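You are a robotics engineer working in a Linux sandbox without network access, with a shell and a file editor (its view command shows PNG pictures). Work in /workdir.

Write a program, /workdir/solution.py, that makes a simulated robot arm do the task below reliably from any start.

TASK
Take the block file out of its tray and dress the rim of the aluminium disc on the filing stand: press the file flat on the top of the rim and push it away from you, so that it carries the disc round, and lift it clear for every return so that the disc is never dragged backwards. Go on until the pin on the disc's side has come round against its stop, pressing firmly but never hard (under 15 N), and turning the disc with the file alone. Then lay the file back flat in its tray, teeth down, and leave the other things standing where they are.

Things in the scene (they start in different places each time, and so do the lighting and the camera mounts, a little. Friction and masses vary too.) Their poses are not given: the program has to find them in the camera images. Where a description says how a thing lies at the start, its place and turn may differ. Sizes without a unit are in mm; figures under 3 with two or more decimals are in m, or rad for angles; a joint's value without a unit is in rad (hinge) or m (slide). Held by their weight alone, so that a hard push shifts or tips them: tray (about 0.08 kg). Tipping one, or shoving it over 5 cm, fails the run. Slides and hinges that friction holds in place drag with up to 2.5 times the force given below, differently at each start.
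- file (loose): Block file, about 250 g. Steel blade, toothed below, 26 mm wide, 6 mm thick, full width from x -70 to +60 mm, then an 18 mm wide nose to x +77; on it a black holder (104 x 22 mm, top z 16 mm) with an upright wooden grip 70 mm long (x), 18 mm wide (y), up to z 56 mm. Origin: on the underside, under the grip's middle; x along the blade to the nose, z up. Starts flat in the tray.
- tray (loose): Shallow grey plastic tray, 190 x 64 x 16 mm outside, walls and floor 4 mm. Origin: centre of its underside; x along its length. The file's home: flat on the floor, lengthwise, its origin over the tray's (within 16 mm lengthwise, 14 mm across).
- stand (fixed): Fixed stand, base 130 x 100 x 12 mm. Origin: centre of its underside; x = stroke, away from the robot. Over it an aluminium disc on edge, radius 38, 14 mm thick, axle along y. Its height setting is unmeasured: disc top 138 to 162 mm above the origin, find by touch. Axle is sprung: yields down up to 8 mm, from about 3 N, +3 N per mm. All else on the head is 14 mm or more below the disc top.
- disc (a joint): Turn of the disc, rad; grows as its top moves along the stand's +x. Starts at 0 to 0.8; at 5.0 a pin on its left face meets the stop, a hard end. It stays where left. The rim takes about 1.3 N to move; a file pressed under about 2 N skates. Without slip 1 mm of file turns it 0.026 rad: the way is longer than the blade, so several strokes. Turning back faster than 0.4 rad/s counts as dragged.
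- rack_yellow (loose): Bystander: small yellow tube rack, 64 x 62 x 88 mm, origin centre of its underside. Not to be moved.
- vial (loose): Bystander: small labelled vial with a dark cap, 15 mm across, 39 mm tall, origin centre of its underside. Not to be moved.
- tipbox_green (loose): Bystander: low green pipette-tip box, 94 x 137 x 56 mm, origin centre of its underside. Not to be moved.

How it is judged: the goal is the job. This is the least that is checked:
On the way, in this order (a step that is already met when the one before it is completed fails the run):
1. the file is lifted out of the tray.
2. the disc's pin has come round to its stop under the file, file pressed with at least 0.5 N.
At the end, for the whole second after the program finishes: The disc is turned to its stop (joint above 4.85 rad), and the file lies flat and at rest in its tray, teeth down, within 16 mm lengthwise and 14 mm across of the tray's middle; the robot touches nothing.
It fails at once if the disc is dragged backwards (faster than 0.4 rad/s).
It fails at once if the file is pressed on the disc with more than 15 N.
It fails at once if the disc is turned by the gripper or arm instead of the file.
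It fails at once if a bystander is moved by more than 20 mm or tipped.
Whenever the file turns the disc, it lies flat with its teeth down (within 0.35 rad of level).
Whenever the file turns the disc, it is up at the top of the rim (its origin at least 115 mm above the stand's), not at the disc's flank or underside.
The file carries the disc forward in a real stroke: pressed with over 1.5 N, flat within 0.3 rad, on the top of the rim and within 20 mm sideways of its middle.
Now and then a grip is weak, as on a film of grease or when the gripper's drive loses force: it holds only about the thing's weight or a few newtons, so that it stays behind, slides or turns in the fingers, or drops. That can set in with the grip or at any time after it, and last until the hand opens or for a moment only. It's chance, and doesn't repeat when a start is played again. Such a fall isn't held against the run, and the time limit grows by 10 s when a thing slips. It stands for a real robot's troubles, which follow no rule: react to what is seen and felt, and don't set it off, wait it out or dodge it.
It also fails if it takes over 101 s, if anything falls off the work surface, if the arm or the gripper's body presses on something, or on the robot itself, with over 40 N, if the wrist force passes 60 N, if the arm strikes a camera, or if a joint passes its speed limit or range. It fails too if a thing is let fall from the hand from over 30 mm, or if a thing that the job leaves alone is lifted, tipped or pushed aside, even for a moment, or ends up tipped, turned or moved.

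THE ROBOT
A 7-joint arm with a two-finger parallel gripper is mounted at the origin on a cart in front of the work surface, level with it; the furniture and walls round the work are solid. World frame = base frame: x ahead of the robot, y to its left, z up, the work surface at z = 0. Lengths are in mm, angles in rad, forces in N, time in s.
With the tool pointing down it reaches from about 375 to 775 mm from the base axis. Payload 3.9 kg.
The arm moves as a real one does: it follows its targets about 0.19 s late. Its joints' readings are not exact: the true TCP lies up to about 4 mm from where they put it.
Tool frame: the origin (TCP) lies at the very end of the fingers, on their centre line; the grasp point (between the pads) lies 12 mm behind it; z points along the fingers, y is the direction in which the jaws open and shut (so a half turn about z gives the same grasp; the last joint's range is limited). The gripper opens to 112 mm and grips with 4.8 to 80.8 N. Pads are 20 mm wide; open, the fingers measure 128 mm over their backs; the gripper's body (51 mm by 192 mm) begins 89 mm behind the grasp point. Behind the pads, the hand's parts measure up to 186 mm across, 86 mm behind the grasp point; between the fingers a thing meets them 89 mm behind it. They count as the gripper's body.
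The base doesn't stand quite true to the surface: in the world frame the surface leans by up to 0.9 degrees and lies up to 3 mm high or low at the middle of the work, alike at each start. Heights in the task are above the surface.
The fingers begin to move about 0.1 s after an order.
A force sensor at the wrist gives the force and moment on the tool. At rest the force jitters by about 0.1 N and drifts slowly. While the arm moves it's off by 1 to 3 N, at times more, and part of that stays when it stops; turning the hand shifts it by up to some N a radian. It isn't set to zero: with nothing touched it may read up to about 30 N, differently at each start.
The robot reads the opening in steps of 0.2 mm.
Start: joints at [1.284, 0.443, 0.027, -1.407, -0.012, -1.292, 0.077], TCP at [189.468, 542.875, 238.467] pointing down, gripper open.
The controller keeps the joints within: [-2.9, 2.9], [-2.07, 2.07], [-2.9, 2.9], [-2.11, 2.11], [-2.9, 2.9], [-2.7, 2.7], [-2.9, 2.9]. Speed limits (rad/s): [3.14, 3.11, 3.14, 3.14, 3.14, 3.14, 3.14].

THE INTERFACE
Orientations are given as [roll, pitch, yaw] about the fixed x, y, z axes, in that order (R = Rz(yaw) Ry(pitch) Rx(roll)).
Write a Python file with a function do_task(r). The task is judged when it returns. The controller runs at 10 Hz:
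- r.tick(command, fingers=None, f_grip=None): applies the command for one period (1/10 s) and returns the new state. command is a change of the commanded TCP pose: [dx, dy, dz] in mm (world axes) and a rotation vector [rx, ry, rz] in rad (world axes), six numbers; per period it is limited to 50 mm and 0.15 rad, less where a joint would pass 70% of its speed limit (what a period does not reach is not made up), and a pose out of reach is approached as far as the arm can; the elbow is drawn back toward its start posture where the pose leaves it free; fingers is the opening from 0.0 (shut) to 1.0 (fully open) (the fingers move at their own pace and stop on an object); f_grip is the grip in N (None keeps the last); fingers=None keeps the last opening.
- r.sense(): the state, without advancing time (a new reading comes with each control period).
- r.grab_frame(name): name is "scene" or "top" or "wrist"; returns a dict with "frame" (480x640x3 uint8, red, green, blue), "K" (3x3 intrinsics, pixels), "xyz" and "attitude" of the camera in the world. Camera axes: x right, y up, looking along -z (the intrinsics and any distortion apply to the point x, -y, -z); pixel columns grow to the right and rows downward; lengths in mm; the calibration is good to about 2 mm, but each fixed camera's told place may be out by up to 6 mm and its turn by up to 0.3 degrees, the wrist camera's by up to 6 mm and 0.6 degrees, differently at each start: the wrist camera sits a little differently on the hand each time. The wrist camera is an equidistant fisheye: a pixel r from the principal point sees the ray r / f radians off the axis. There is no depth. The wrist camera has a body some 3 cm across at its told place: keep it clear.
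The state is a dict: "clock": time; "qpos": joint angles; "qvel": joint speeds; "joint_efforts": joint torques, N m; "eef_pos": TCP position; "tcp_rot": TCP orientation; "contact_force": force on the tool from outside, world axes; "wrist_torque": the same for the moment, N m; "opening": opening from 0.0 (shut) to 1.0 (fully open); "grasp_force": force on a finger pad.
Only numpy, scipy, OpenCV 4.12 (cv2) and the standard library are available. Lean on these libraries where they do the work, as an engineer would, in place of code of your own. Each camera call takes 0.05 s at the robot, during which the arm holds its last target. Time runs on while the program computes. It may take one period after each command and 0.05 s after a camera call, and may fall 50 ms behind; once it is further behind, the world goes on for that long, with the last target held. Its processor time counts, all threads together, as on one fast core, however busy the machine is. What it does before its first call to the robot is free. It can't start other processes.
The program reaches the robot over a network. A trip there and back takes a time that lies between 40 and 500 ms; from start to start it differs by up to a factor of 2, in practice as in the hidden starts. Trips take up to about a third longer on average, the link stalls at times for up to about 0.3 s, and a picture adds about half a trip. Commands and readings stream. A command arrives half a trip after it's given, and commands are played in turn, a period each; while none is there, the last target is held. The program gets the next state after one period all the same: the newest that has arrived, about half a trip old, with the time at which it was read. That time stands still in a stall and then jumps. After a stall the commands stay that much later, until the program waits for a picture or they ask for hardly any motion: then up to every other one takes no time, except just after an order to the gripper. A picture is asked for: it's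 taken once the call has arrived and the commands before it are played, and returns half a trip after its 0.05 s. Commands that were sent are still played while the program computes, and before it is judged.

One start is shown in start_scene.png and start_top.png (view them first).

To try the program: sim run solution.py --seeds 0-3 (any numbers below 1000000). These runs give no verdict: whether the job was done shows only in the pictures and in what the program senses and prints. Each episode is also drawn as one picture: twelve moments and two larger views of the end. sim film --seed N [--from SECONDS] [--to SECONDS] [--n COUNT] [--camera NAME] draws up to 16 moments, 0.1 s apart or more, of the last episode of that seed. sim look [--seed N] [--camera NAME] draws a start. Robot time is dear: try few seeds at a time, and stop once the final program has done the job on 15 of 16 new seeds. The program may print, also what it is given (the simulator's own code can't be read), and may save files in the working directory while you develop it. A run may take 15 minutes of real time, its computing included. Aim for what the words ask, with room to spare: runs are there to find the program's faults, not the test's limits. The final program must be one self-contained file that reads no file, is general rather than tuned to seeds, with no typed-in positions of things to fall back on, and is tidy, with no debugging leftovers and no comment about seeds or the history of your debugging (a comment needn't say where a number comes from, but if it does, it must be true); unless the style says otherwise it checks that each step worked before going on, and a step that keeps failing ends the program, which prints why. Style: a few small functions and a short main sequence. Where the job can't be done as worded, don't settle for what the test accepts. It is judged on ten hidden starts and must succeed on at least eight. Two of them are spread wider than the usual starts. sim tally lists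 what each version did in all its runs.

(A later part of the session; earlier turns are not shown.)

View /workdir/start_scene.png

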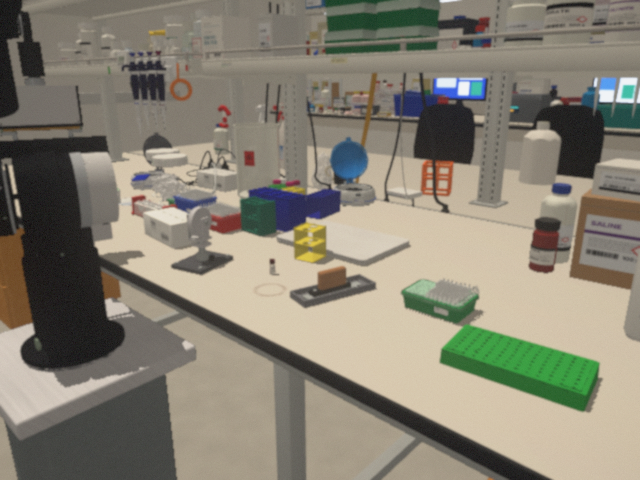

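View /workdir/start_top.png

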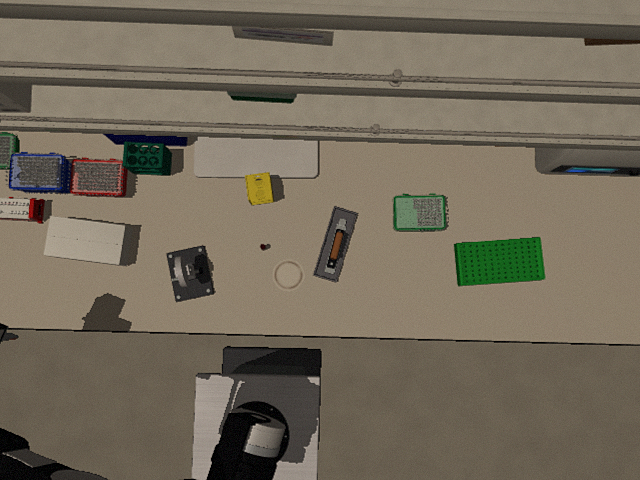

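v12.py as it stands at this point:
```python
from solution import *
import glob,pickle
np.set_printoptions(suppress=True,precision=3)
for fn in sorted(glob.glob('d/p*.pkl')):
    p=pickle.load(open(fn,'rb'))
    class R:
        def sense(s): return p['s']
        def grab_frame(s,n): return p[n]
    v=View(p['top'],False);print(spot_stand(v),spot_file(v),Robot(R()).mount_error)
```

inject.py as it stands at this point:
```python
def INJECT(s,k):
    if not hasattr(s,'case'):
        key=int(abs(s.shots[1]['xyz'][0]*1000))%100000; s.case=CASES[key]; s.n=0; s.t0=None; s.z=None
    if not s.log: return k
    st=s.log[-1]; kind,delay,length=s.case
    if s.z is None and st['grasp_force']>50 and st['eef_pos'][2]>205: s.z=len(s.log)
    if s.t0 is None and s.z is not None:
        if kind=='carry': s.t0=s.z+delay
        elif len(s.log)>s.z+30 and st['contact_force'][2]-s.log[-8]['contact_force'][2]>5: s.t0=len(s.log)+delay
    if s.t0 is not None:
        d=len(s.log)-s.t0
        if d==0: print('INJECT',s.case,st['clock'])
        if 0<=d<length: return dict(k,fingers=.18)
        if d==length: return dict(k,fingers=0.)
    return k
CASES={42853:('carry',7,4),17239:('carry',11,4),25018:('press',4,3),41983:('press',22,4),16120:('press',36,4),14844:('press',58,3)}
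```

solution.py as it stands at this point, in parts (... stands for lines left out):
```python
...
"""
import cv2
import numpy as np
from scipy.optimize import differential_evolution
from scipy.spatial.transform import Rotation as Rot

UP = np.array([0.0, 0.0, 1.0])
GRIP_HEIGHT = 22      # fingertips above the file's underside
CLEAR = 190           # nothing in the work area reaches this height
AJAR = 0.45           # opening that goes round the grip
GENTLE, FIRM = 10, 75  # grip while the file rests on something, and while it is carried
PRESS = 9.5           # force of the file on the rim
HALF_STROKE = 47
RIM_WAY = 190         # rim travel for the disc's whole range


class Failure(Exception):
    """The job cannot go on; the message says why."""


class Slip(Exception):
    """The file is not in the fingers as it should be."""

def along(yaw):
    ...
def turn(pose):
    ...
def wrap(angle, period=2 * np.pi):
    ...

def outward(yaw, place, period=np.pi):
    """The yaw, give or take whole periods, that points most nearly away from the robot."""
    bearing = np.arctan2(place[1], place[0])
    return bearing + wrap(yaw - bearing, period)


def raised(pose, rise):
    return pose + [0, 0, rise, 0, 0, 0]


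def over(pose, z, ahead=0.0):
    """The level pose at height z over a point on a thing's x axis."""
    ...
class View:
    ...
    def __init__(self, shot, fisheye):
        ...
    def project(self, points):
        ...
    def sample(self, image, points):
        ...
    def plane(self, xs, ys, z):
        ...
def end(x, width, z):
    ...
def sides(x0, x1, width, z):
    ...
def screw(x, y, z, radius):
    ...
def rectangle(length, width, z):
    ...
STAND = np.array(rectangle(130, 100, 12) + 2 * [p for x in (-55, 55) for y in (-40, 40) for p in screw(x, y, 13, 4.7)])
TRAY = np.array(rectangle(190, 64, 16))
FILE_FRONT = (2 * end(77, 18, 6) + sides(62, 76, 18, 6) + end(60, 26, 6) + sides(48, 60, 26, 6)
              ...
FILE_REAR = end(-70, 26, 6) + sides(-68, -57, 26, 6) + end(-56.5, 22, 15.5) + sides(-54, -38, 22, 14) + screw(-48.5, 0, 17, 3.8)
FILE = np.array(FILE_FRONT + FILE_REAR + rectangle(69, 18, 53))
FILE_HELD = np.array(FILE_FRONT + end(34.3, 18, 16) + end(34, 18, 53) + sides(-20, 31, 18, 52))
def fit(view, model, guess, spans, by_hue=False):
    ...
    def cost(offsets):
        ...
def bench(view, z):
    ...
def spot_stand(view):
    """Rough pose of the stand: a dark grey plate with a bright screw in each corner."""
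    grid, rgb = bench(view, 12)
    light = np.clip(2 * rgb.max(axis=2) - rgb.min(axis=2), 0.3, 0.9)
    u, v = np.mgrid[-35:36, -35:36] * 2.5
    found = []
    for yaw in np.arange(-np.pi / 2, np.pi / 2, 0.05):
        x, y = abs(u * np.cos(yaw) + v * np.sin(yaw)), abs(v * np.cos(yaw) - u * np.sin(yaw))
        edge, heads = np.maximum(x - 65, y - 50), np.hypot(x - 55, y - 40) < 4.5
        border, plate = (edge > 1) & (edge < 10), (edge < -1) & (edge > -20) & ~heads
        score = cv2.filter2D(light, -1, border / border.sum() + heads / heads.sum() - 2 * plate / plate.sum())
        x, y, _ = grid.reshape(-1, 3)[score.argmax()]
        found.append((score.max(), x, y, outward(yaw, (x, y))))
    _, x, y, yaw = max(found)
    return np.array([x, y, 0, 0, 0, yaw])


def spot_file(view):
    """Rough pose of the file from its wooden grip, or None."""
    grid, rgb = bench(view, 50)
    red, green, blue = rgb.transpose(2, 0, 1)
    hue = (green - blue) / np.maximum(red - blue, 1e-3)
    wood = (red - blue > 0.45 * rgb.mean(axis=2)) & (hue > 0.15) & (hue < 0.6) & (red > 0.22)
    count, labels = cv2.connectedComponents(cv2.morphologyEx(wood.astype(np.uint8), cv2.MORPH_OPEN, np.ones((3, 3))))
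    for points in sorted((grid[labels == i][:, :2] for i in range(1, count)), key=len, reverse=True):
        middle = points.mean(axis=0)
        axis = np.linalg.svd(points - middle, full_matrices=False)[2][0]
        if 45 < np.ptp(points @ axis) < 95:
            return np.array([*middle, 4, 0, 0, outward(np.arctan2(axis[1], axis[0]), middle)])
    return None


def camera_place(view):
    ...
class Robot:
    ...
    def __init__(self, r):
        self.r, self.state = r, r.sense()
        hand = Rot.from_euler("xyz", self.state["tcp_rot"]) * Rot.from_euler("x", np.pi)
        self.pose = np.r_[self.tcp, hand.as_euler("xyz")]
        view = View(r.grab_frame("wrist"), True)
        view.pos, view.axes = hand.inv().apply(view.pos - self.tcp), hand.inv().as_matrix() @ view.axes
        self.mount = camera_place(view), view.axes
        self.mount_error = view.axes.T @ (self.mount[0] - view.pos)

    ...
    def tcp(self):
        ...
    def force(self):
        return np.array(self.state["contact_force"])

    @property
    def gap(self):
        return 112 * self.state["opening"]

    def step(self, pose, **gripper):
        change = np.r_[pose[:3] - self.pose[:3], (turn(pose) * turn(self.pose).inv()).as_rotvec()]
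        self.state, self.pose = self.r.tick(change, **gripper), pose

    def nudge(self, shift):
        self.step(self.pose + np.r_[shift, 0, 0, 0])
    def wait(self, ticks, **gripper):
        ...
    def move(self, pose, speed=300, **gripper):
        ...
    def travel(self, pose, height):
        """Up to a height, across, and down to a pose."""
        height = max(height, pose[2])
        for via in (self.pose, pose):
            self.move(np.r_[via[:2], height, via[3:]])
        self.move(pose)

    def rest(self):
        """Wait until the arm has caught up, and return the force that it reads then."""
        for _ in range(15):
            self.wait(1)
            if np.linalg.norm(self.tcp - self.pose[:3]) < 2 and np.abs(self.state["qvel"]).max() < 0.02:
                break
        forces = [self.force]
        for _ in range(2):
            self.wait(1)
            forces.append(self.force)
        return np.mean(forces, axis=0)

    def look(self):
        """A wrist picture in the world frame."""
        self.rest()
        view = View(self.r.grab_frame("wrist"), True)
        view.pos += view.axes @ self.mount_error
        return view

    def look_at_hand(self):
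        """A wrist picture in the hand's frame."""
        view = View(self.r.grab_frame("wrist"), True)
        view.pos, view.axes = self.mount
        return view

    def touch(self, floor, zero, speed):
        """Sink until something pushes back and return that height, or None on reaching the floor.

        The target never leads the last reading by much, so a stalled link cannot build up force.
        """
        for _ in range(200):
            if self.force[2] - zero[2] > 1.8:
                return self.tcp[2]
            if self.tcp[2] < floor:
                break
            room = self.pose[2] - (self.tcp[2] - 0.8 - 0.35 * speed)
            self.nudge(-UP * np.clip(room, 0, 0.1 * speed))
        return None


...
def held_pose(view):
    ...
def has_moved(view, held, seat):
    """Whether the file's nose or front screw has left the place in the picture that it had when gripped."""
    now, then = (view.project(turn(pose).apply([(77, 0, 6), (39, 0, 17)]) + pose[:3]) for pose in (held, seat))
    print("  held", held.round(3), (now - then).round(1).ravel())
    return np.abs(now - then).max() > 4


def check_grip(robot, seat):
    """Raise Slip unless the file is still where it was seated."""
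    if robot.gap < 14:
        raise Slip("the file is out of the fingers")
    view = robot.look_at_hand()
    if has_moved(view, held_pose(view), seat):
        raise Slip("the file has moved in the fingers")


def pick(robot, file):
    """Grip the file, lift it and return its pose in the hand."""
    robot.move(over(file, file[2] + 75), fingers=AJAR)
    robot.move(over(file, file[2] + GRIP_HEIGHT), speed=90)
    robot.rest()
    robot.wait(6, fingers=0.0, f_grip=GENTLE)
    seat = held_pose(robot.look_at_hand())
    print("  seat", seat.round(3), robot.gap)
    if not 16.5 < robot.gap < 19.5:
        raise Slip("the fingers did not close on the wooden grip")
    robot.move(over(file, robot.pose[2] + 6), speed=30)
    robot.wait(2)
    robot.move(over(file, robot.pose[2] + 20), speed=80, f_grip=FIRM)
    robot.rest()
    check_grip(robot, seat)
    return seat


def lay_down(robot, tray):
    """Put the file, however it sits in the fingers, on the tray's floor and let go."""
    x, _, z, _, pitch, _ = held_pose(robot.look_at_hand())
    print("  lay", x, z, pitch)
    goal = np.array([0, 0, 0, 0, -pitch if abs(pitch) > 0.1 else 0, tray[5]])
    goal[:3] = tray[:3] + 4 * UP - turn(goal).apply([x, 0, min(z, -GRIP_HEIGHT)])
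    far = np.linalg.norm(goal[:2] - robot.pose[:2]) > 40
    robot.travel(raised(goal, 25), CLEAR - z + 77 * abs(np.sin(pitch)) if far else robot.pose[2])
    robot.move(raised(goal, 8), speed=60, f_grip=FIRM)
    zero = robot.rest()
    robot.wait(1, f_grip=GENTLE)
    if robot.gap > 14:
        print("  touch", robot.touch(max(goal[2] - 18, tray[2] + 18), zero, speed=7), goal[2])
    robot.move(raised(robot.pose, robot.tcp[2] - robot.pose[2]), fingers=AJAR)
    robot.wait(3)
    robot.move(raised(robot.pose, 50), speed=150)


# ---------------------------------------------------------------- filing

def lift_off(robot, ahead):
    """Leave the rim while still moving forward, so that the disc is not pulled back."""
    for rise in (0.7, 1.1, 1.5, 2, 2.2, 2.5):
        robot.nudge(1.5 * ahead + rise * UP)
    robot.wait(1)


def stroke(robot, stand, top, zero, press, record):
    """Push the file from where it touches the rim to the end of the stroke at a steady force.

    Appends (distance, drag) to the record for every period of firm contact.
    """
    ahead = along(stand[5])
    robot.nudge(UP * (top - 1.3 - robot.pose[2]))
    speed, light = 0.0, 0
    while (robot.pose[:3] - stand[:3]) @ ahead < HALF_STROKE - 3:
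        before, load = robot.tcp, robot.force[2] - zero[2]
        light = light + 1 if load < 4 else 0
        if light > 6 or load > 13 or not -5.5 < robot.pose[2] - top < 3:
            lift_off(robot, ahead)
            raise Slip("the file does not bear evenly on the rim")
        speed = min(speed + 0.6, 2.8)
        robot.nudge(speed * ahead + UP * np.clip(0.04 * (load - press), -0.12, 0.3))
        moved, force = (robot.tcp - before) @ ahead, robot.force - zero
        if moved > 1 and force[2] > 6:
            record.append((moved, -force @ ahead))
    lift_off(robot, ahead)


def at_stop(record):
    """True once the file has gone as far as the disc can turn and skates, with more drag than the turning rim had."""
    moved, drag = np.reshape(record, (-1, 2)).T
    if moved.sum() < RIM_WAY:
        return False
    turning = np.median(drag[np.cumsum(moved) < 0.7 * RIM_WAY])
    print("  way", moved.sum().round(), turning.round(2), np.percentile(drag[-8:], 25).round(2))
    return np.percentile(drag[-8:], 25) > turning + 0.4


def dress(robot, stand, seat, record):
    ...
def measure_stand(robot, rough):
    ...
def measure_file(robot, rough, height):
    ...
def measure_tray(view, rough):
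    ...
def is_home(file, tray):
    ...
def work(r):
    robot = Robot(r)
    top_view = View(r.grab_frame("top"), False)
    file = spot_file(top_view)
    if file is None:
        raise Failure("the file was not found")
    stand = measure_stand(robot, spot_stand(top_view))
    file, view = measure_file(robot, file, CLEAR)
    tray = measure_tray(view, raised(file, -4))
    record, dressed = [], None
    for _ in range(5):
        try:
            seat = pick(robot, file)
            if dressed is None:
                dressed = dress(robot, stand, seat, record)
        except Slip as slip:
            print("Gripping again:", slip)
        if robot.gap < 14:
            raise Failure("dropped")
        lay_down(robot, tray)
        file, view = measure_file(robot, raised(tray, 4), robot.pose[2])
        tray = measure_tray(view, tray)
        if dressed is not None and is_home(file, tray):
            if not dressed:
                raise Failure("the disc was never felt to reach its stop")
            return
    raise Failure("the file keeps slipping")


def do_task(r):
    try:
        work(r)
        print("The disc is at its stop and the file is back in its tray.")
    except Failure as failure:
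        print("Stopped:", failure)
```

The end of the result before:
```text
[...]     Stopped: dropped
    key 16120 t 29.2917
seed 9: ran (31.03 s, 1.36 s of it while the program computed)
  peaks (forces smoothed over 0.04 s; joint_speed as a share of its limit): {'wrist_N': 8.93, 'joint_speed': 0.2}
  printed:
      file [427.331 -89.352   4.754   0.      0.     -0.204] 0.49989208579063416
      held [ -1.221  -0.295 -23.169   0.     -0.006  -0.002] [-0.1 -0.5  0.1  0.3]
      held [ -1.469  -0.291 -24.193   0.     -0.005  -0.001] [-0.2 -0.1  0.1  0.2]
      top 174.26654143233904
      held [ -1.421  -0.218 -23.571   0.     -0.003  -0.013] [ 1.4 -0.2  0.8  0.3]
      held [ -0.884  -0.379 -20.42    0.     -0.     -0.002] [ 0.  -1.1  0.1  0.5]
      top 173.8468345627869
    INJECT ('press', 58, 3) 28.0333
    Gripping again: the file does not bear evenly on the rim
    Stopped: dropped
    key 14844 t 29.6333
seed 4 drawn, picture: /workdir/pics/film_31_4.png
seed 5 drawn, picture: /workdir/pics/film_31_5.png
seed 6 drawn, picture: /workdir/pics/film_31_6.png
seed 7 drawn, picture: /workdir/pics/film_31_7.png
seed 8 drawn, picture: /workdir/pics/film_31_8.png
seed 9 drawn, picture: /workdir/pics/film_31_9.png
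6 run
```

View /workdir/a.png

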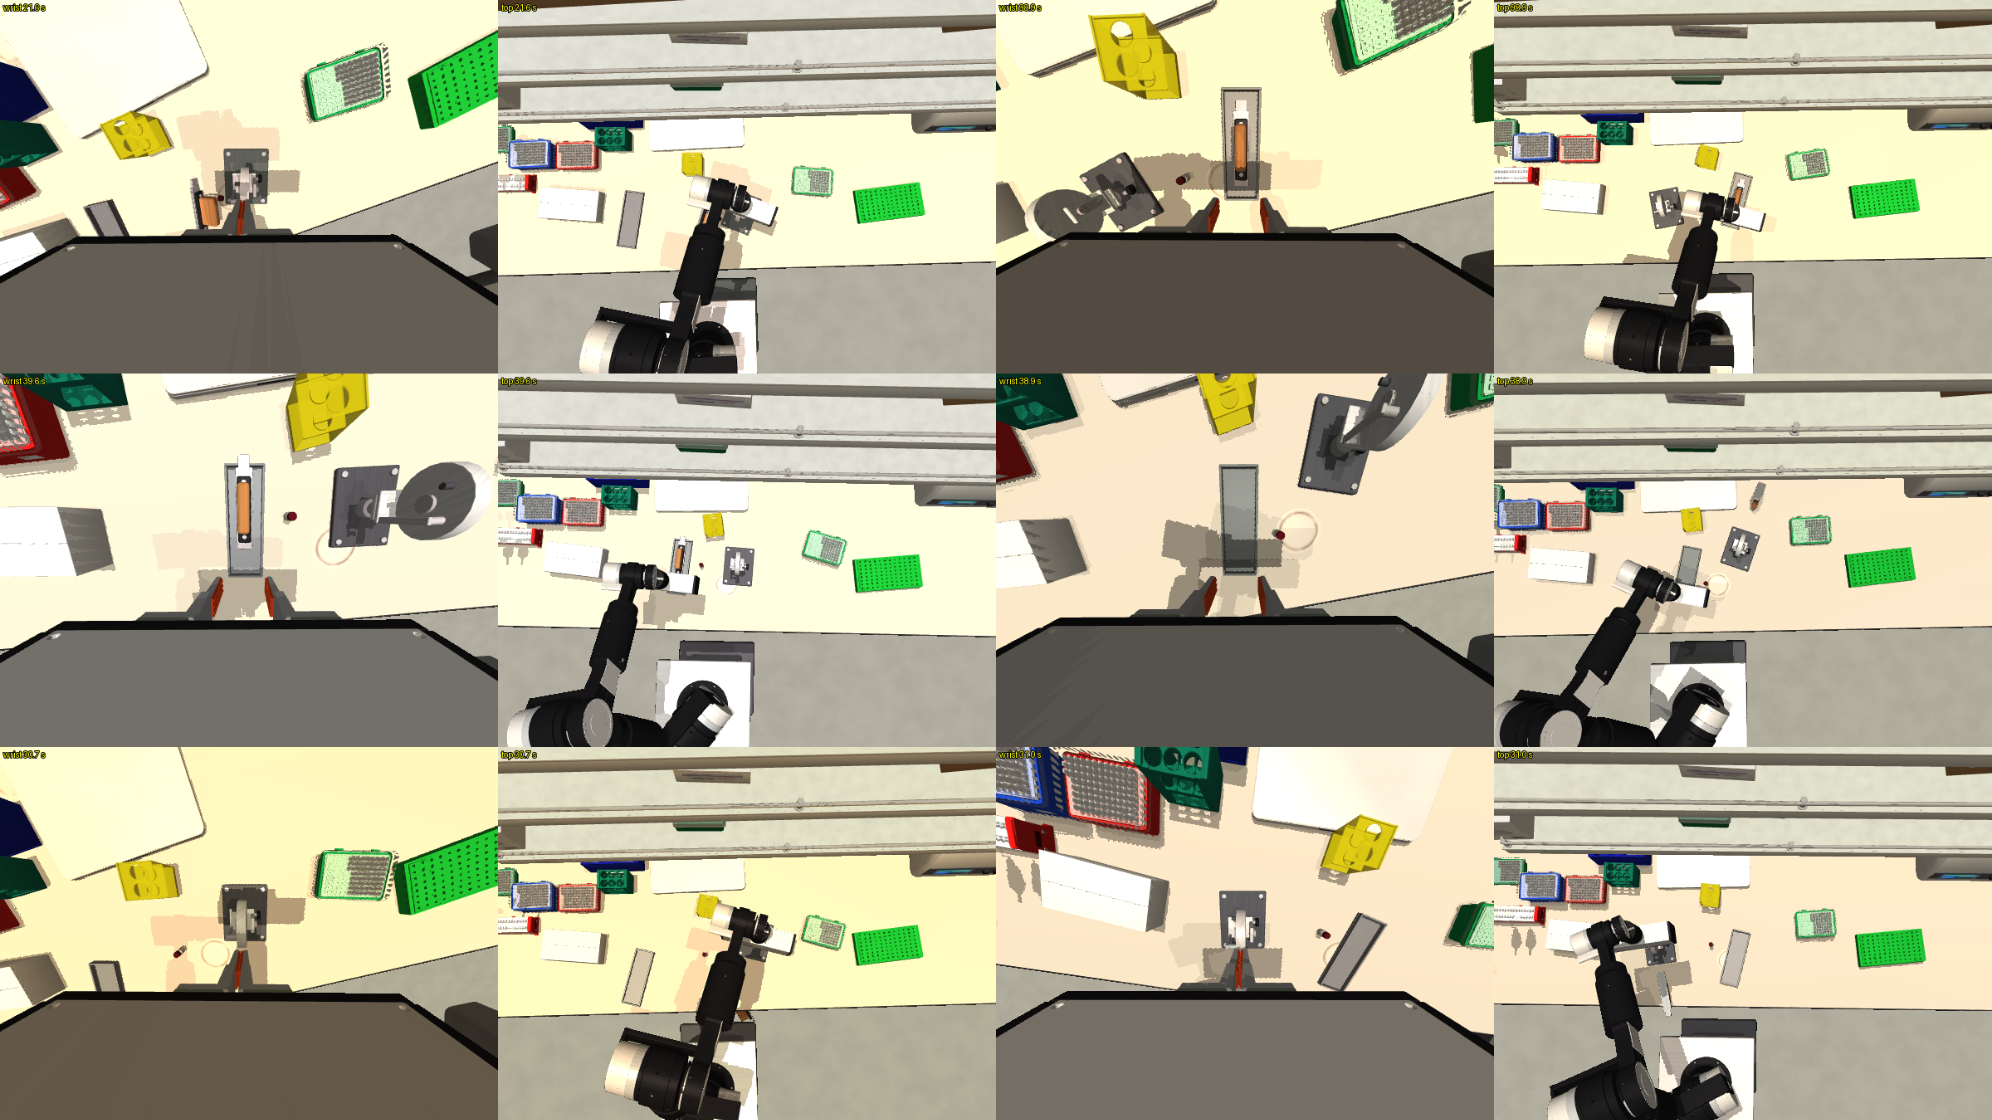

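```bash
cd /workdir; cat > ed.py <<'E'
s=open('solution.py').read()
def rep(a,b):
    global s
    assert a in s,a
    s=s.replace(a,b)
def between(a,b,new):
    global s
    i=s.index(a);j=s.index(b,i);s=s[:i]+new+s[j:]
def save(): open('solution.py','w').write(s)
E
cat > e1.py <<'E'
exec(open('ed.py').read())
between("GRIP_HEIGHT = 22","class Failure",'''GRIP_HEIGHT = 22        # fingertips above the file's underside
CLEAR = 190             # nothing in the work area reaches this height
AJAR = 0.38             # opening that goes round the grip
GENTLE, FIRM = 10, 75   # grip while the file rests in the tray, and while it is carried
PRESS = 9.5             # force of the file on the rim
STROKE = (-47, 50)      # where the grip starts and ends a stroke, from the disc's axle
RIM_WAY = 190           # rim travel for the disc's whole range


''')
between('''        hand = Rot.from_euler("xyz", self.state''','''        view = View(r.grab''','''        self.pose = self.home = self.reached()
        hand = turn(self.pose)
''')
rep('''    def step(self''','''    def reached(self):
        hand = Rot.from_euler("xyz", self.state["tcp_rot"]) * Rot.from_euler("x", np.pi)
        return np.r_[self.tcp, hand.as_euler("xyz")]

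    def step(self''')
between("    def rest(self)","    def look(self)",'''    def rest(self):
        """Wait until the arm stands at its target, and return the force that it reads there."""
        for tick in range(24):
            self.wait(1)
            if np.abs(self.state["qvel"]).max() > 0.02:
                continue
            miss = np.linalg.norm(self.tcp - self.pose[:3])
            if miss < 2 or (tick > 5 and miss < 4):
                forces = [self.force]
                for _ in range(2):
                    self.wait(1)
                    forces.append(self.force)
                return np.mean(forces, axis=0)
            if tick % 10 == 9:  # the controller does not make up for motion that it had to cut short
                target, self.pose = self.pose, self.reached()
                self.move(target, speed=100)
        raise Failure("the arm does not reach its target")

    def overview(self):
        """A picture from the top camera, with the arm out of the way."""
        if np.linalg.norm(self.pose - self.home) > 1:
            self.travel(self.home, self.home[2])
            self.rest()
        return View(self.r.grab_frame("top"), False)

''')
between("        for _ in range(200):","# ------",'''        felt = None
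        for _ in range(200):
            if self.force[2] - zero[2] > 1.8:
                if felt is not None and self.state["clock"] > felt[0]:
                    return felt[1]
                felt = self.state["clock"], self.tcp[2]
                self.wait(1)
                continue
            if self.tcp[2] < floor:
                break
            felt, room = None, self.pose[2] - (self.tcp[2] - 0.8 - 0.35 * speed)
            self.nudge(-UP * np.clip(room, 0, 0.1 * speed))
        return None


''')
rep(".max() > 4\n",".max() > 3\n")
rep("-pitch if abs(pitch) > 0.1 else 0","-np.clip(pitch, -0.3, 0.3) if abs(pitch) > 0.1 else 0")
between("def stroke(","def lift_off" if False else "def at_stop",'''def stroke(robot, stand, zero, progress):
    """Push the file from where it touches the rim to the end of the stroke, at a steady force."""
    ahead, top = along(stand[5]), progress.top
    press = PRESS if progress.way < RIM_WAY else PRESS + 1.5  # a firmer press makes skating stand out
    robot.nudge(UP * (top - 1.3 - robot.pose[2]))
    speed, light = 0.0, 0
    while (robot.pose[:3] - stand[:3]) @ ahead < STROKE[1]:
        before, load = robot.tcp, robot.force[2] - zero[2]
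        light = light + 1 if load < 4 else 0
        if light > 6 or load > 13.5 or not -5.5 < robot.pose[2] - top < 3:
            lift_off(robot, ahead)
            raise Slip("the file does not bear evenly on the rim")
        speed = min(speed + 0.6, 2.8)
        robot.nudge(speed * ahead + UP * np.clip(0.04 * (load - press), -0.12, 0.3))
        moved, force = (robot.tcp - before) @ ahead, robot.force - zero
        if moved > 1 and force[2] > 6:
            progress.add(moved, -force @ ahead)
    lift_off(robot, ahead)


''')
between("def at_stop","def do_task",'''def dress(robot, stand, seat, progress):
    """Stroke until the disc is at its stop, or until it should long have been.

    The first touch is made under the grip, where a long search cannot turn the file in the fingers.
    """
    if progress.top is None:
        high, low = stand[2] + GRIP_HEIGHT + 167, stand[2] + GRIP_HEIGHT + 129
    else:
        high, low = progress.top + 8, progress.top - 8
    robot.travel(over(stand, high + 6), CLEAR + GRIP_HEIGHT)
    for _ in range(6):
        check_grip(robot, seat)
        zero = robot.rest()
        robot.move(raised(robot.pose, high - robot.pose[2]), speed=25)
        top = robot.touch(low, zero, speed=4.5)
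        print("  top", top)
        if top is None:
            lift_off(robot, along(stand[5]))
            raise Slip("the file does not meet the rim where it should")
        progress.top = top
        stroke(robot, stand, zero, progress)
        if progress.finished():
            return
        check_grip(robot, seat)
        high, low = top + 4.5, top - 3.5
        robot.move(over(stand, top + 12, STROKE[0]), speed=170)
    raise Failure("the file does not carry the disc round")


# ---------------------------------------------------------------- the job

def measure_stand(robot, rough):
    robot.travel(over(rough, 225, -60), robot.pose[2])
    stand, match = fit(robot.look(), STAND, rough, [20, 20, 12, 0, 0, 0.15])
    print("  stand", stand.round(3), match)
    if match < 0.4:
        raise Failure("the stand was not found")
    return stand


def measure_file(robot, rough, height):
    """Look down on the file; returns its pose, or None if it is not upright there, and the picture."""
    robot.travel(over(rough, 115, -65), height)
    view = robot.look()
    file, match = fit(view, FILE, rough, [18, 18, 12, 0, 0, 0.15])
    print("  file", file.round(3), match)
    if match < 0.46:  # it may lie aslant, say with an end on the tray's wall
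        file, match = fit(view, FILE, file, [12, 6, 12, 0.3, 0.2, 0.06])
        print("  file", file.round(3), match)
    return file if match > 0.42 else None, view


def measure_tray(view, rough):
    """The tray's pose, or None if the picture does not show it there."""
    tray, match = fit(view, TRAY, rough, [28, 20, 5, 0, 0, 0.2], by_hue=True)
    print("  tray", tray.round(3), match)
    return tray if match > 0.3 else None


def search_file(robot, stand):
    """Find a file that has got away."""
    robot.wait(1, fingers=AJAR)
    rough = spot_file(robot.overview())
    print("  rough", rough)
    if rough is None:
        raise Failure("the file has fallen and its grip cannot be seen")
    if np.linalg.norm(rough[:2] - stand[:2]) < 140 or not 340 < np.hypot(*rough[:2]) < 680:
        raise Failure("the file has fallen where the hand cannot get at it")
    file, _ = measure_file(robot, rough, CLEAR)
    if file is None:
        raise Failure("the file has fallen over and cannot be gripped from above")
    return file


def put_back(robot, tray):
    """Lay the file in the tray and look again; returns the poses of the file (None if not there) and the tray."""
    lay_down(robot, tray)
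    file, view = measure_file(robot, raised(tray, 4), robot.pose[2])
    seen = measure_tray(view, tray)
    return file, tray if seen is None else seen


def is_home(file, tray):
    x, y, z = turn(tray).inv().apply(file[:3] - tray[:3])
    flat = z < 10 and np.abs(file[3:5]).max() < 0.06
    return flat and abs(x) < 11 and abs(y) < 10 and abs(wrap(file[5] - tray[5], np.pi)) < 0.12


def survey(robot):
    """Poses of the stand, the file and the tray."""
    overview = robot.overview()
    rough = spot_file(overview)
    if rough is None:
        raise Failure("the file's grip was not seen")
    stand = measure_stand(robot, spot_stand(overview))
    file, view = measure_file(robot, rough, CLEAR)
    tray = None if file is None else measure_tray(view, raised(file, -4))
    if tray is None:
        raise Failure("the file was not found in its tray")
    return stand, file, tray


def work(robot):
    stand, file, tray = survey(robot)
    progress = Progress()
    for _ in range(5):
        try:
            seat = pick(robot, file)
            if not progress.finished():
                dress(robot, stand, seat, progress)
        except Slip as slip:
            print("Gripping again:", slip)
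        in_tray = np.linalg.norm(robot.pose[:2] - tray[:2]) < 40
        file, tray = put_back(robot, tray) if robot.gap > 14 or in_tray else (None, tray)
        if file is None:
            file = search_file(robot, stand)
        if progress.finished() and is_home(file, tray):
            if not progress.at_stop():
                raise Failure("the disc was never felt to reach its stop")
            return
    raise Failure("the file keeps slipping")


''')
rep("        work(r)\n","        work(Robot(r))\n")
rep("def lift_off(",'''class Progress:
    """What has been felt on the rim: the TCP height of contact, and the drag along the way."""

    def __init__(self):
        self.top, self.way, self.turning, self.drags = None, 0.0, [], []

    def add(self, moved, drag):
        self.way += moved
        self.drags.append(drag)
        if self.way < 0.7 * RIM_WAY:
            self.turning.append(drag)

    def at_stop(self):
        """The file has gone as far as the disc can turn, and skates with more drag than the turning rim had."""
        if self.way > RIM_WAY: print("  way", self.way, np.percentile(self.drags[-8:], 25), np.median(self.turning))
        return self.way > RIM_WAY and np.percentile(self.drags[-8:], 25) > np.median(self.turning) + 0.4

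    def finished(self):
        return self.at_stop() or self.way > 1.9 * RIM_WAY


def lift_off(''')
rep('''    check_grip(robot, seat)
    return seat
''','''    check_grip(robot, seat)
    if abs(seat[4]) > 0.07:
        raise Slip("the file sits aslant in the fingers")
    return seat
''')
rep('''    robot.move(over(file, file[2] + 75), fingers=AJAR)''','''    robot.move(over(file, file[2] + 80), fingers=AJAR)''')
save()
E
python3 e1.py
cat >> harness.py <<'E'
        L=t.log; A=lambda k:np.array([l[k] for l in L]); P=A('eef_pos');F=A('contact_force');T=A('clock');yaw=A('tcp_rot')[:,2];d=np.c_[np.cos(yaw),np.sin(yaw),0*yaw]
        from scipy.ndimage import percentile_filter
        hi=(A('grasp_force')>30)&(P[:,2]>140)&(P[:,2]<200)
        if hi.sum()>80:
            z=F[hi,2]-percentile_filter(F[hi,2],15,120); v=(np.gradient(P,axis=0)*d).sum(1)[hi]/np.maximum(np.gradient(T)[hi],.05); c=z>2.5
            print('SUM peak press %.1f, most backward speed in contact %.1f mm/s'%(z.max(),v[c].min() if c.any() else 0))
E
cat > probe.py <<'E'
import pickle
def do_task(r):
    out={'s':r.sense()}
    for n in ('wrist','top'): out[n]=r.grab_frame(n)
    pickle.dump(out,open('/workdir/d/p%d.pkl'%(int(out['top']['xyz'][0]*1000)%100000),'wb'))
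E
sim run probe.py --seeds 200-223 | tail -1
cat > v12.py <<'E'
from solution import *
import glob,pickle
np.set_printoptions(suppress=True,precision=2,linewidth=200);O=[]
for fn in sorted(glob.glob('d/p*.pkl')):
    p=pickle.load(open(fn,'rb'))
    class R:
        def sense(s): return p['s']
        def grab_frame(s,n): return p[n]
    v=View(p['top'],False);S,F=spot_stand(v),spot_file(v);print(S[[0,1,5]],round(S[5]-np.arctan2(S[1],S[0]),2),F[[0,1,5]],np.linalg.norm(S[:2]-F[:2]).round(),Robot(R()).mount_error)
    im=p['top']['frame'][...,::-1].copy()
    for q,z in((S,12),(F,50)):
        a,b=v.project(np.array([over(q,z)[:3],over(q,z,80)[:3]])).round().astype(int);cv2.arrowedLine(im,tuple(a),tuple(b),(0,0,255),1)
    O.append(im[140:340,110:430])
cv2.imwrite('a.png',np.vstack([np.hstack(O[i:i+4]) for i in range(0,32,4)]))
E
python3 v12.py
```

View /workdir/a.png

```text
24 run
[525.   217.5   -0.02] -0.41 [ 521.3  -210.81   -0.09] 428.0 [-3.16  2.23 -3.05]
[ 420.   -257.5    -0.12] 0.43 [500.99 115.73  -0.3 ] 382.0 [ 3.11 -5.47 -1.2 ]
[447.5  -57.5    0.38] 0.51 [443.08 127.92  -0.03] 185.0 [-0.85  0.83 -7.49]
[515.   -85.     0.08] 0.24 [472.21 162.85  -0.12] 252.0 [ 1.63  0.11 -3.83]
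[515.   210.    -0.17] -0.56 [ 452.92 -257.3    -0.01] 471.0 [-3.44 -2.09 -3.33]
[395.   162.5    0.43] 0.04 [524.9  -57.69   0.06] 256.0 [-4.38 -2.57 -0.43]
[422.5  222.5   -0.57] -1.06 [ 408.3  -112.13    0.16] 335.0 [1.32 0.29 1.18]
[515.   175.     0.28] -0.05 [ 499.09 -111.26   -0.06] 287.0 [-1.27 -2.76 -3.94]
[ 422.5  -242.5    -0.22] 0.3 [522.2  123.45  -0.06] 379.0 [-1.36 -2.68 -1.31]
[447.5  200.     0.48] 0.06 [ 405.56 -145.32    0.11] 348.0 [0.08 0.41 1.21]
[532.5  207.5    0.58] 0.21 [ 402.89 -199.84   -0.1 ] 427.0 [ 4.16 -1.96 -1.12]
[440.   130.     0.18] -0.11 [ 469.07 -111.3    -0.26] 243.0 [-1.63  5.43 -2.2 ]
[ 475.   -112.5    -0.07] 0.16 [474.78  92.18  -0.14] 205.0 [-1.72 -0.6   2.62]
[ 437.5  -120.     -0.42] -0.15 [418.48 255.89  -0.15] 376.0 [-0.14  2.51 -5.22]
[ 535.   -147.5    -0.32] -0.05 [451.1   35.83  -0.19] 202.0 [ 1.36 -0.17  0.21]
[ 547.5  -282.5    -0.32] 0.16 [527.87 185.07  -0.21] 468.0 [2.86 4.9  1.56]
[ 427.5  -200.      0.08] 0.52 [378.2  223.69  -0.32] 427.0 [-1.66  2.56 -2.09]
[497.5  207.5    0.28] -0.12 [ 478.26 -190.62   -0.19] 399.0 [ 0.73  2.97 -1.54]
[ 452.5  -130.      0.23] 0.51 [405.65 131.83   0.24] 266.0 [ 0.15  3.34 -2.76]
[532.5  255.     0.28] -0.17 [ 433.06 -193.42   -0.27] 459.0 [-0.74 -0.57 -0.32]
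[ 490.   -142.5     0.38] 0.66 [533.1  149.82   0.1 ] 295.0 [ 0.15  1.98 -3.12]
[ 490.   -260.      0.18] 0.67 [446.19 150.53  -0.06] 413.0 [-2.85  4.45 -4.25]
[ 465.   -245.     -0.27] 0.21 [394.34 154.28   0.03] 405.0 [ 1.83  2.43 -3.44]
[482.5  187.5    0.08] -0.29 [ 411.57 -255.09    0.32] 448.0 [ 4.48  2.84 -2.89]
[ 572.5  -225.     -0.07] 0.3 [413.36 141.16  -0.22] 399.0 [0.76 2.33 0.45]
[ 457.5  -137.5     0.28] 0.57 [466.36  60.27   0.17] 198.0 [ 2.49 -2.8  -5.28]
[ 560.   -202.5     0.13] 0.48 [441.44 214.48   0.28] 434.0 [-2.14 -0.6  -3.81]
[415.    82.5    0.28] 0.08 [ 446.45 -221.33   -0.22] 305.0 [-1.02  0.97  0.94]
[715.   300.     1.03] 0.63 [519.44 251.03   0.32] 202.0 [-2.93  2.18  2.52]
[520.   187.5   -0.17] -0.52 [ 379.39 -169.71    0.02] 384.0 [ 3.87  5.57 -0.41]
[ 530.   -237.5    -0.12] 0.3 [454.69 231.18   0.01] 475.0 [ 0.81  0.83 -3.87]
[550.   197.5    0.08] -0.27 [ 488.21 -219.32   -0.17] 421.0 [-0.69 -1.68 -5.43]
```

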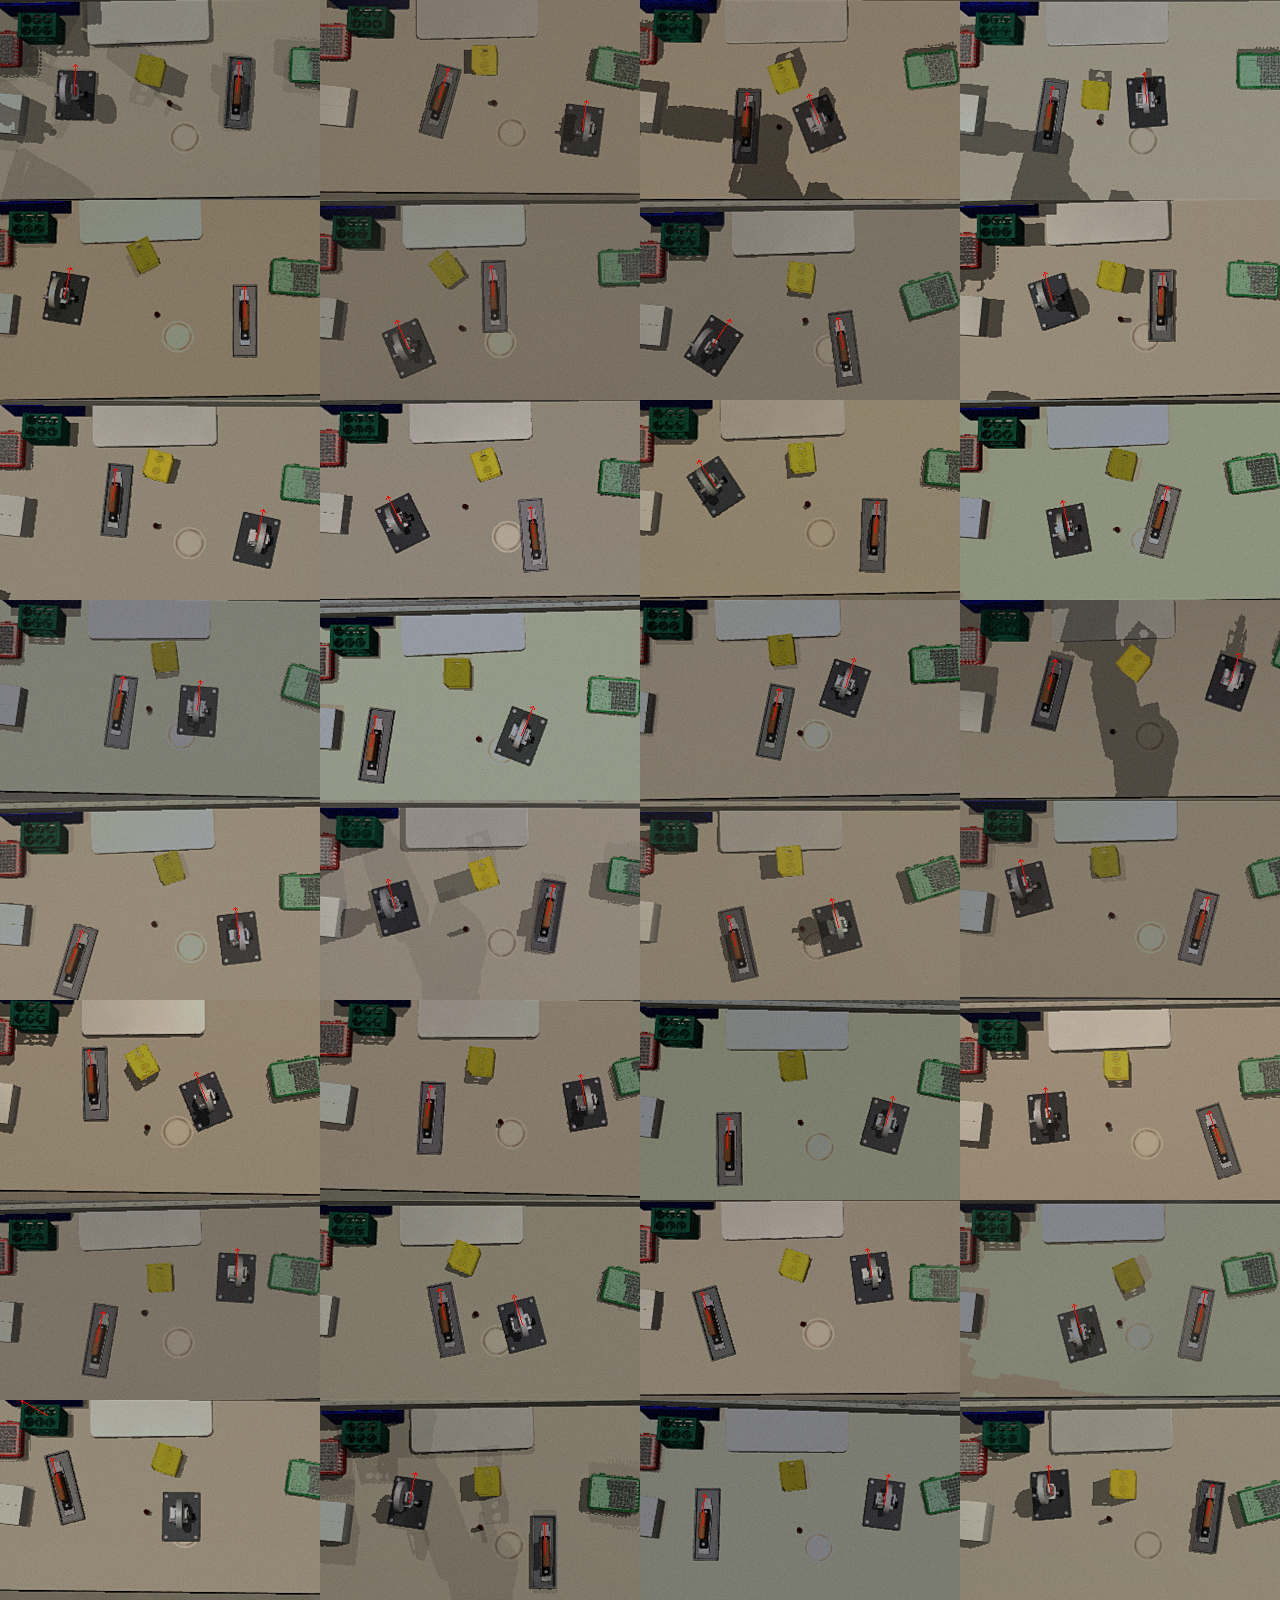

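```bash
cd /workdir; cat > e2.py <<'E'
exec(open('ed.py').read())
between("def wrap(","def raised",'''def axis_angle(yaw):
    """Of the two directions of an axis, the one that points away from the robot's side of the bench."""
    return (yaw + np.pi / 2) % np.pi - np.pi / 2


''')
rep("outward(yaw, (x, y))","yaw")
rep("outward(np.arctan2(axis[1], axis[0]), middle)","axis_angle(np.arctan2(axis[1], axis[0]))")
rep("wrap(file[5] - tray[5], np.pi)","axis_angle(file[5] - tray[5])")
rep("light = np.clip(2 * rgb.max(axis=2) - rgb.min(axis=2), 0.3, 0.9)","""light = np.log(np.clip(rgb.mean(axis=2), 0.1, 1.0))
    tint = cv2.blur(np.ptp(rgb, axis=2) / rgb.mean(axis=2), (35, 35))""")
rep("heads.sum() - 2 * plate / plate.sum())","heads.sum() - 2 * plate / plate.sum()) - 2 * tint")
rep("GRIP_HEIGHT + 167, stand[2] + GRIP_HEIGHT + 129","GRIP_HEIGHT + 170, stand[2] + GRIP_HEIGHT + 130")
save()
E
python3 e2.py; cat > v14.py <<'E'
import glob,pickle
src=open('solution.py').read().replace("        x, y, _ = grid.reshape","        SC.append(score)\n        x, y, _ = grid.reshape");SC=[];exec(src)
np.set_printoptions(suppress=True,precision=2,linewidth=200)
T=[pickle.load(open(fn,'rb'))['top'] for fn in sorted(glob.glob('d/p*.pkl'))]+[pickle.load(open(fn,'rb'))[0][1] for fn in glob.glob('d/t*.pkl')]
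for t in T:
    SC.clear();v=View(t,False);S=spot_stand(v);m=np.max(SC,0);g,_=bench(v,12);far=np.linalg.norm(g[...,:2]-S[:2],axis=2)>20
    print(S[[0,1,5]],m.max().round(2),m[far].max().round(2),g[far][m[far].argmax()])
E
python3 v14.py
```

```text
[525.   217.5   -0.02] 0.83 0.56 [502.5 210.   12. ]
[ 420.   -257.5    -0.12] 1.01 0.55 [ 440. -250.   12.]
[447.5  -57.5    0.38] 1.14 0.67 [335. 510.  12.]
[515.   -85.     0.08] 1.56 0.64 [532.5 -75.   12. ]
[515.   210.    -0.17] 1.06 0.62 [502.5 192.5  12. ]
[395.   162.5    0.43] 0.8 0.43 [220. 465.  12.]
[422.5  222.5   -0.57] 1.17 0.59 [410.  202.5  12. ]
[515.   175.     0.28] 0.91 0.66 [500. 150.  12.]
[ 422.5  -242.5    -0.22] 1.19 0.55 [222.5 425.   12. ]
[447.5  200.     0.48] 1.08 0.75 [220.  512.5  12. ]
[532.5  207.5    0.58] 0.9 0.51 [542.5 225.   12. ]
[440.   130.     0.18] 1.29 0.58 [452.5 147.5  12. ]
[ 475.   -112.5    -0.07] 1.07 0.44 [490.  -97.5  12. ]
[ 437.5  -120.     -0.42] 1.23 0.71 [797.5 232.5  12. ]
[ 535.   -147.5    -0.32] 1.1 0.48 [257.5  30.   12. ]
[ 547.5  -282.5    -0.32] 1.26 0.51 [ 567.5 -287.5   12. ]
[ 427.5  -200.      0.08] 1.03 0.34 [ 440.  -182.5   12. ]
[497.5  207.5    0.28] 0.95 0.45 [507.5 225.   12. ]
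[ 452.5  -130.      0.23] 0.88 0.5 [797.5 227.5  12. ]
[532.5  255.     0.28] 0.89 0.49 [520.  232.5  12. ]
[ 490.   -142.5     0.38] 1.17 0.51 [ 492.5 -122.5   12. ]
[ 490.   -260.      0.18] 1.31 0.58 [ 500.  -242.5   12. ]
[ 465.   -245.     -0.27] 1.06 0.59 [795. 235.  12.]
[482.5  187.5    0.08] 1.11 0.56 [500.  197.5  12. ]
[ 572.5  -225.     -0.07] 0.9 0.49 [220. 510.  12.]
[ 457.5  -137.5     0.28] 1.02 0.39 [ 477.5 -132.5   12. ]
[ 560.   -202.5     0.13] 0.99 0.58 [ 257.5 -100.    12. ]
[415.    82.5    0.28] 1.05 0.5 [797.5 400.   12. ]
[450.   -60.     0.03] 0.73 0.54 [220.  462.5  12. ]
[520.   187.5   -0.17] 0.92 0.5 [522.5 207.5  12. ]
[ 530.   -237.5    -0.12] 1.05 0.51 [ 547.5 -247.5   12. ]
[550.   197.5    0.08] 1.14 0.55 [560. 215.  12.]
[ 487.5  -170.     -0.27] 1.33 0.54 [ 505. -160.   12.]
[ 475.   -112.5    -0.07] 1.07 0.44 [490.  -97.5  12. ]
[440.   130.     0.18] 1.29 0.58 [452.5 147.5  12. ]
[470.   172.5    0.18] 1.1 0.59 [480. 190.  12.]
[ 437.5  -120.     -0.42] 1.23 0.71 [797.5 232.5  12. ]
[532.5  207.5    0.58] 0.9 0.51 [542.5 225.   12. ]
[410.    45.    -0.77] 1.19 0.48 [357.5 -10.   12. ]
[447.5  200.     0.48] 1.08 0.75 [220.  512.5  12. ]
[ 422.5  -242.5    -0.22] 1.19 0.55 [222.5 425.   12. ]
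[515.   175.     0.28] 0.91 0.66 [500. 150.  12.]
[ 535.   -147.5    -0.32] 1.1 0.48 [257.5  30.   12. ]
[562.5  105.    -0.02] 0.79 0.38 [220.  487.5  12. ]
```

```bash
cd /workdir; cat > e3.py <<'E'
exec(open('ed.py').read())
rep("        x, y, _ = grid.reshape(-1, 3)[score.argmax()]\n        found.append((score.max(), x, y, yaw))\n    _, x, y, yaw = max(found)","        found.append((score[near].max(), *grid[near][score[near].argmax(), :2], yaw))\n    _, x, y, yaw = max(found)")
rep("    found = []\n","    found, near = [], in_reach(grid)\n")
rep("def raised(",'''def in_reach(place):
    return (place[..., 0] > 300) & (np.hypot(place[..., 0], place[..., 1]) < 720)


def raised(''')
rep("not 340 < np.hypot(*rough[:2]) < 680","not in_reach(rough)")
save()
E
python3 e3.py; sed -i 's/^CASES=.*/CASES={42853:("low",1,7),17239:("low",4,7),25018:("press",4,3),41983:("press",62,2)}/' inject.py
sed -i "s/    if s.t0 is None and s.z is not None:/    if s.t0 is None and kind=='low' and st['grasp_force']>50 and st['eef_pos'][2]>52: s.t0=len(s.log)+delay\n&/" inject.py
cat solution.py harness.py inject.py > dev.py; sim run dev.py --seeds 4-7 | grep -v -e held -e seat
```

```text
seed 4: ran (8.44 s, 0.26 s of it while the program computed)
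  peaks (forces smoothed over 0.04 s; joint_speed as a share of its limit): {'wrist_N': 0.82, 'joint_speed': 0.17}
  printed:
    Stopped: the arm does not reach its target
    key 42853 t 6.8667
seed 5: ran (7.53 s, 0.44 s of it while the program computed)
  peaks (forces smoothed over 0.04 s; joint_speed as a share of its limit): {'wrist_N': 0.71, 'joint_speed': 0.12}
  printed:
    Stopped: the arm does not reach its target
    key 17239 t 6.1333
seed 6: ran (8.73 s, 0.42 s of it while the program computed)
  peaks (forces smoothed over 0.04 s; joint_speed as a share of its limit): {'wrist_N': 0.62, 'joint_speed': 0.18}
  printed:
    Stopped: the arm does not reach its target
    key 25018 t 7.1083
seed 7: ran (8.68 s, 0.28 s of it while the program computed)
  peaks (forces smoothed over 0.04 s; joint_speed as a share of its limit): {'wrist_N': 0.77, 'joint_speed': 0.19}
  printed:
    Stopped: the arm does not reach its target
    key 41983 t 7.1417
seed 4 drawn, picture: /workdir/pics/film_59_4.png
seed 5 drawn, picture: /workdir/pics/film_59_5.png
seed 6 drawn, picture: /workdir/pics/film_59_6.png
seed 7 drawn, picture: /workdir/pics/film_59_7.png
4 run
```

```bash
cd /workdir; python3 - <<'E'
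import pickle,numpy as np
np.set_printoptions(suppress=True,precision=3,linewidth=200)
F,L=pickle.load(open('d/t42853.pkl','rb'))
for l in L[-28:]: print(round(l['clock'],1),l['eef_pos']-l['cmd'],l['qvel'],l['qpos'][[2,4]])
E
```

```text
4.0 [-15.163  43.982   1.103] [-0.481  0.175 -0.008  0.15   0.108  0.    -0.131] [-0.638  0.11 ]
4.2 [-6.205  9.277  4.983] [-0.232  0.069  0.074  0.077  0.028 -0.031 -0.037] [-0.631  0.129]
4.4 [-4.065  6.324 11.087] [-0.14   0.055  0.082  0.06   0.01  -0.023 -0.015] [-0.623  0.131]
4.5 [-2.109  4.239 14.07 ] [-0.179  0.037  0.119  0.04   0.001 -0.014  0.001] [-0.613  0.131]
4.6 [-0.692  2.795 13.262] [-0.168  0.004  0.145 -0.007  0.     0.     0.001] [-0.598  0.131]
4.7 [ 0.123  2.65  12.34 ] [-0.157  0.001  0.158 -0.003 -0.036  0.023  0.022] [-0.584  0.13 ]
4.8 [1.691 1.411 8.862] [-0.142  0.009  0.157 -0.106 -0.031  0.121  0.021] [-0.567  0.126]
4.9 [0.848 0.992 4.305] [-0.122  0.004  0.145 -0.084 -0.041  0.079  0.027] [-0.552  0.122]
5.0 [0.37  0.668 1.634] [-0.11  -0.003  0.134 -0.05  -0.045  0.043  0.033] [-0.539  0.118]
5.1 [ 0.12   0.476 -0.295] [-0.103  0.     0.125 -0.03  -0.045  0.018  0.035] [-0.526  0.114]
5.2 [-0.028  0.405 -1.312] [-0.096 -0.042  0.119 -0.025 -0.043  0.008  0.034] [-0.513  0.109]
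5.3 [ 0.014  0.356 -0.817] [-0.093 -0.055  0.112 -0.021 -0.039  0.004  0.034] [-0.501  0.105]
5.4 [ 0.114  0.32  -0.139] [-0.09  -0.049  0.11  -0.021 -0.034  0.003  0.028] [-0.49   0.101]
5.5 [0.153 0.314 0.266] [-0.088 -0.04   0.106 -0.018 -0.036  0.005  0.032] [-0.481  0.098]
5.6 [0.169 0.317 0.497] [-0.082 -0.033  0.103 -0.018 -0.032  0.002  0.028] [-0.469  0.094]
5.7 [0.166 0.327 0.568] [-0.083 -0.026  0.098 -0.02  -0.029  0.002  0.025] [-0.46   0.091]
5.8 [0.168 0.309 0.604] [-0.078 -0.029  0.094 -0.018 -0.028  0.003  0.025] [-0.451  0.088]
5.9 [0.171 0.307 0.618] [-0.075 -0.026  0.089 -0.015 -0.028  0.002  0.022] [-0.442  0.085]
6.0 [0.177 0.288 0.63 ] [-0.074 -0.022  0.09  -0.015 -0.024  0.     0.022] [-0.432  0.082]
6.1 [0.197 0.305 0.636] [-0.068 -0.023  0.084 -0.012 -0.026  0.003  0.022] [-0.424  0.08 ]
6.2 [0.171 0.321 0.637] [-0.067 -0.023  0.081 -0.011 -0.025 -0.002  0.019] [-0.415  0.077]
6.3 [0.186 0.299 0.628] [-0.067 -0.021  0.079 -0.009 -0.021  0.     0.017] [-0.408  0.075]
6.4 [0.183 0.309 0.636] [-0.063 -0.02   0.074 -0.015 -0.026  0.002  0.017] [-0.4    0.073]
6.5 [0.176 0.306 0.631] [-0.06  -0.018  0.071 -0.01  -0.018  0.001  0.018] [-0.393  0.071]
6.6 [0.168 0.292 0.624] [-0.062 -0.017  0.066 -0.01  -0.017  0.001  0.013] [-0.386  0.069]
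6.7 [0.186 0.298 0.635] [-0.057 -0.014  0.07  -0.01  -0.017 -0.001  0.015] [-0.379  0.067]
6.8 [0.173 0.301 0.638] [-0.056 -0.017  0.063 -0.01  -0.018  0.002  0.013] [-0.373  0.066]
6.9 [0.176 0.306 0.634] [-0.052 -0.012  0.062 -0.009 -0.017 -0.     0.014] [-0.366  0.064]
```

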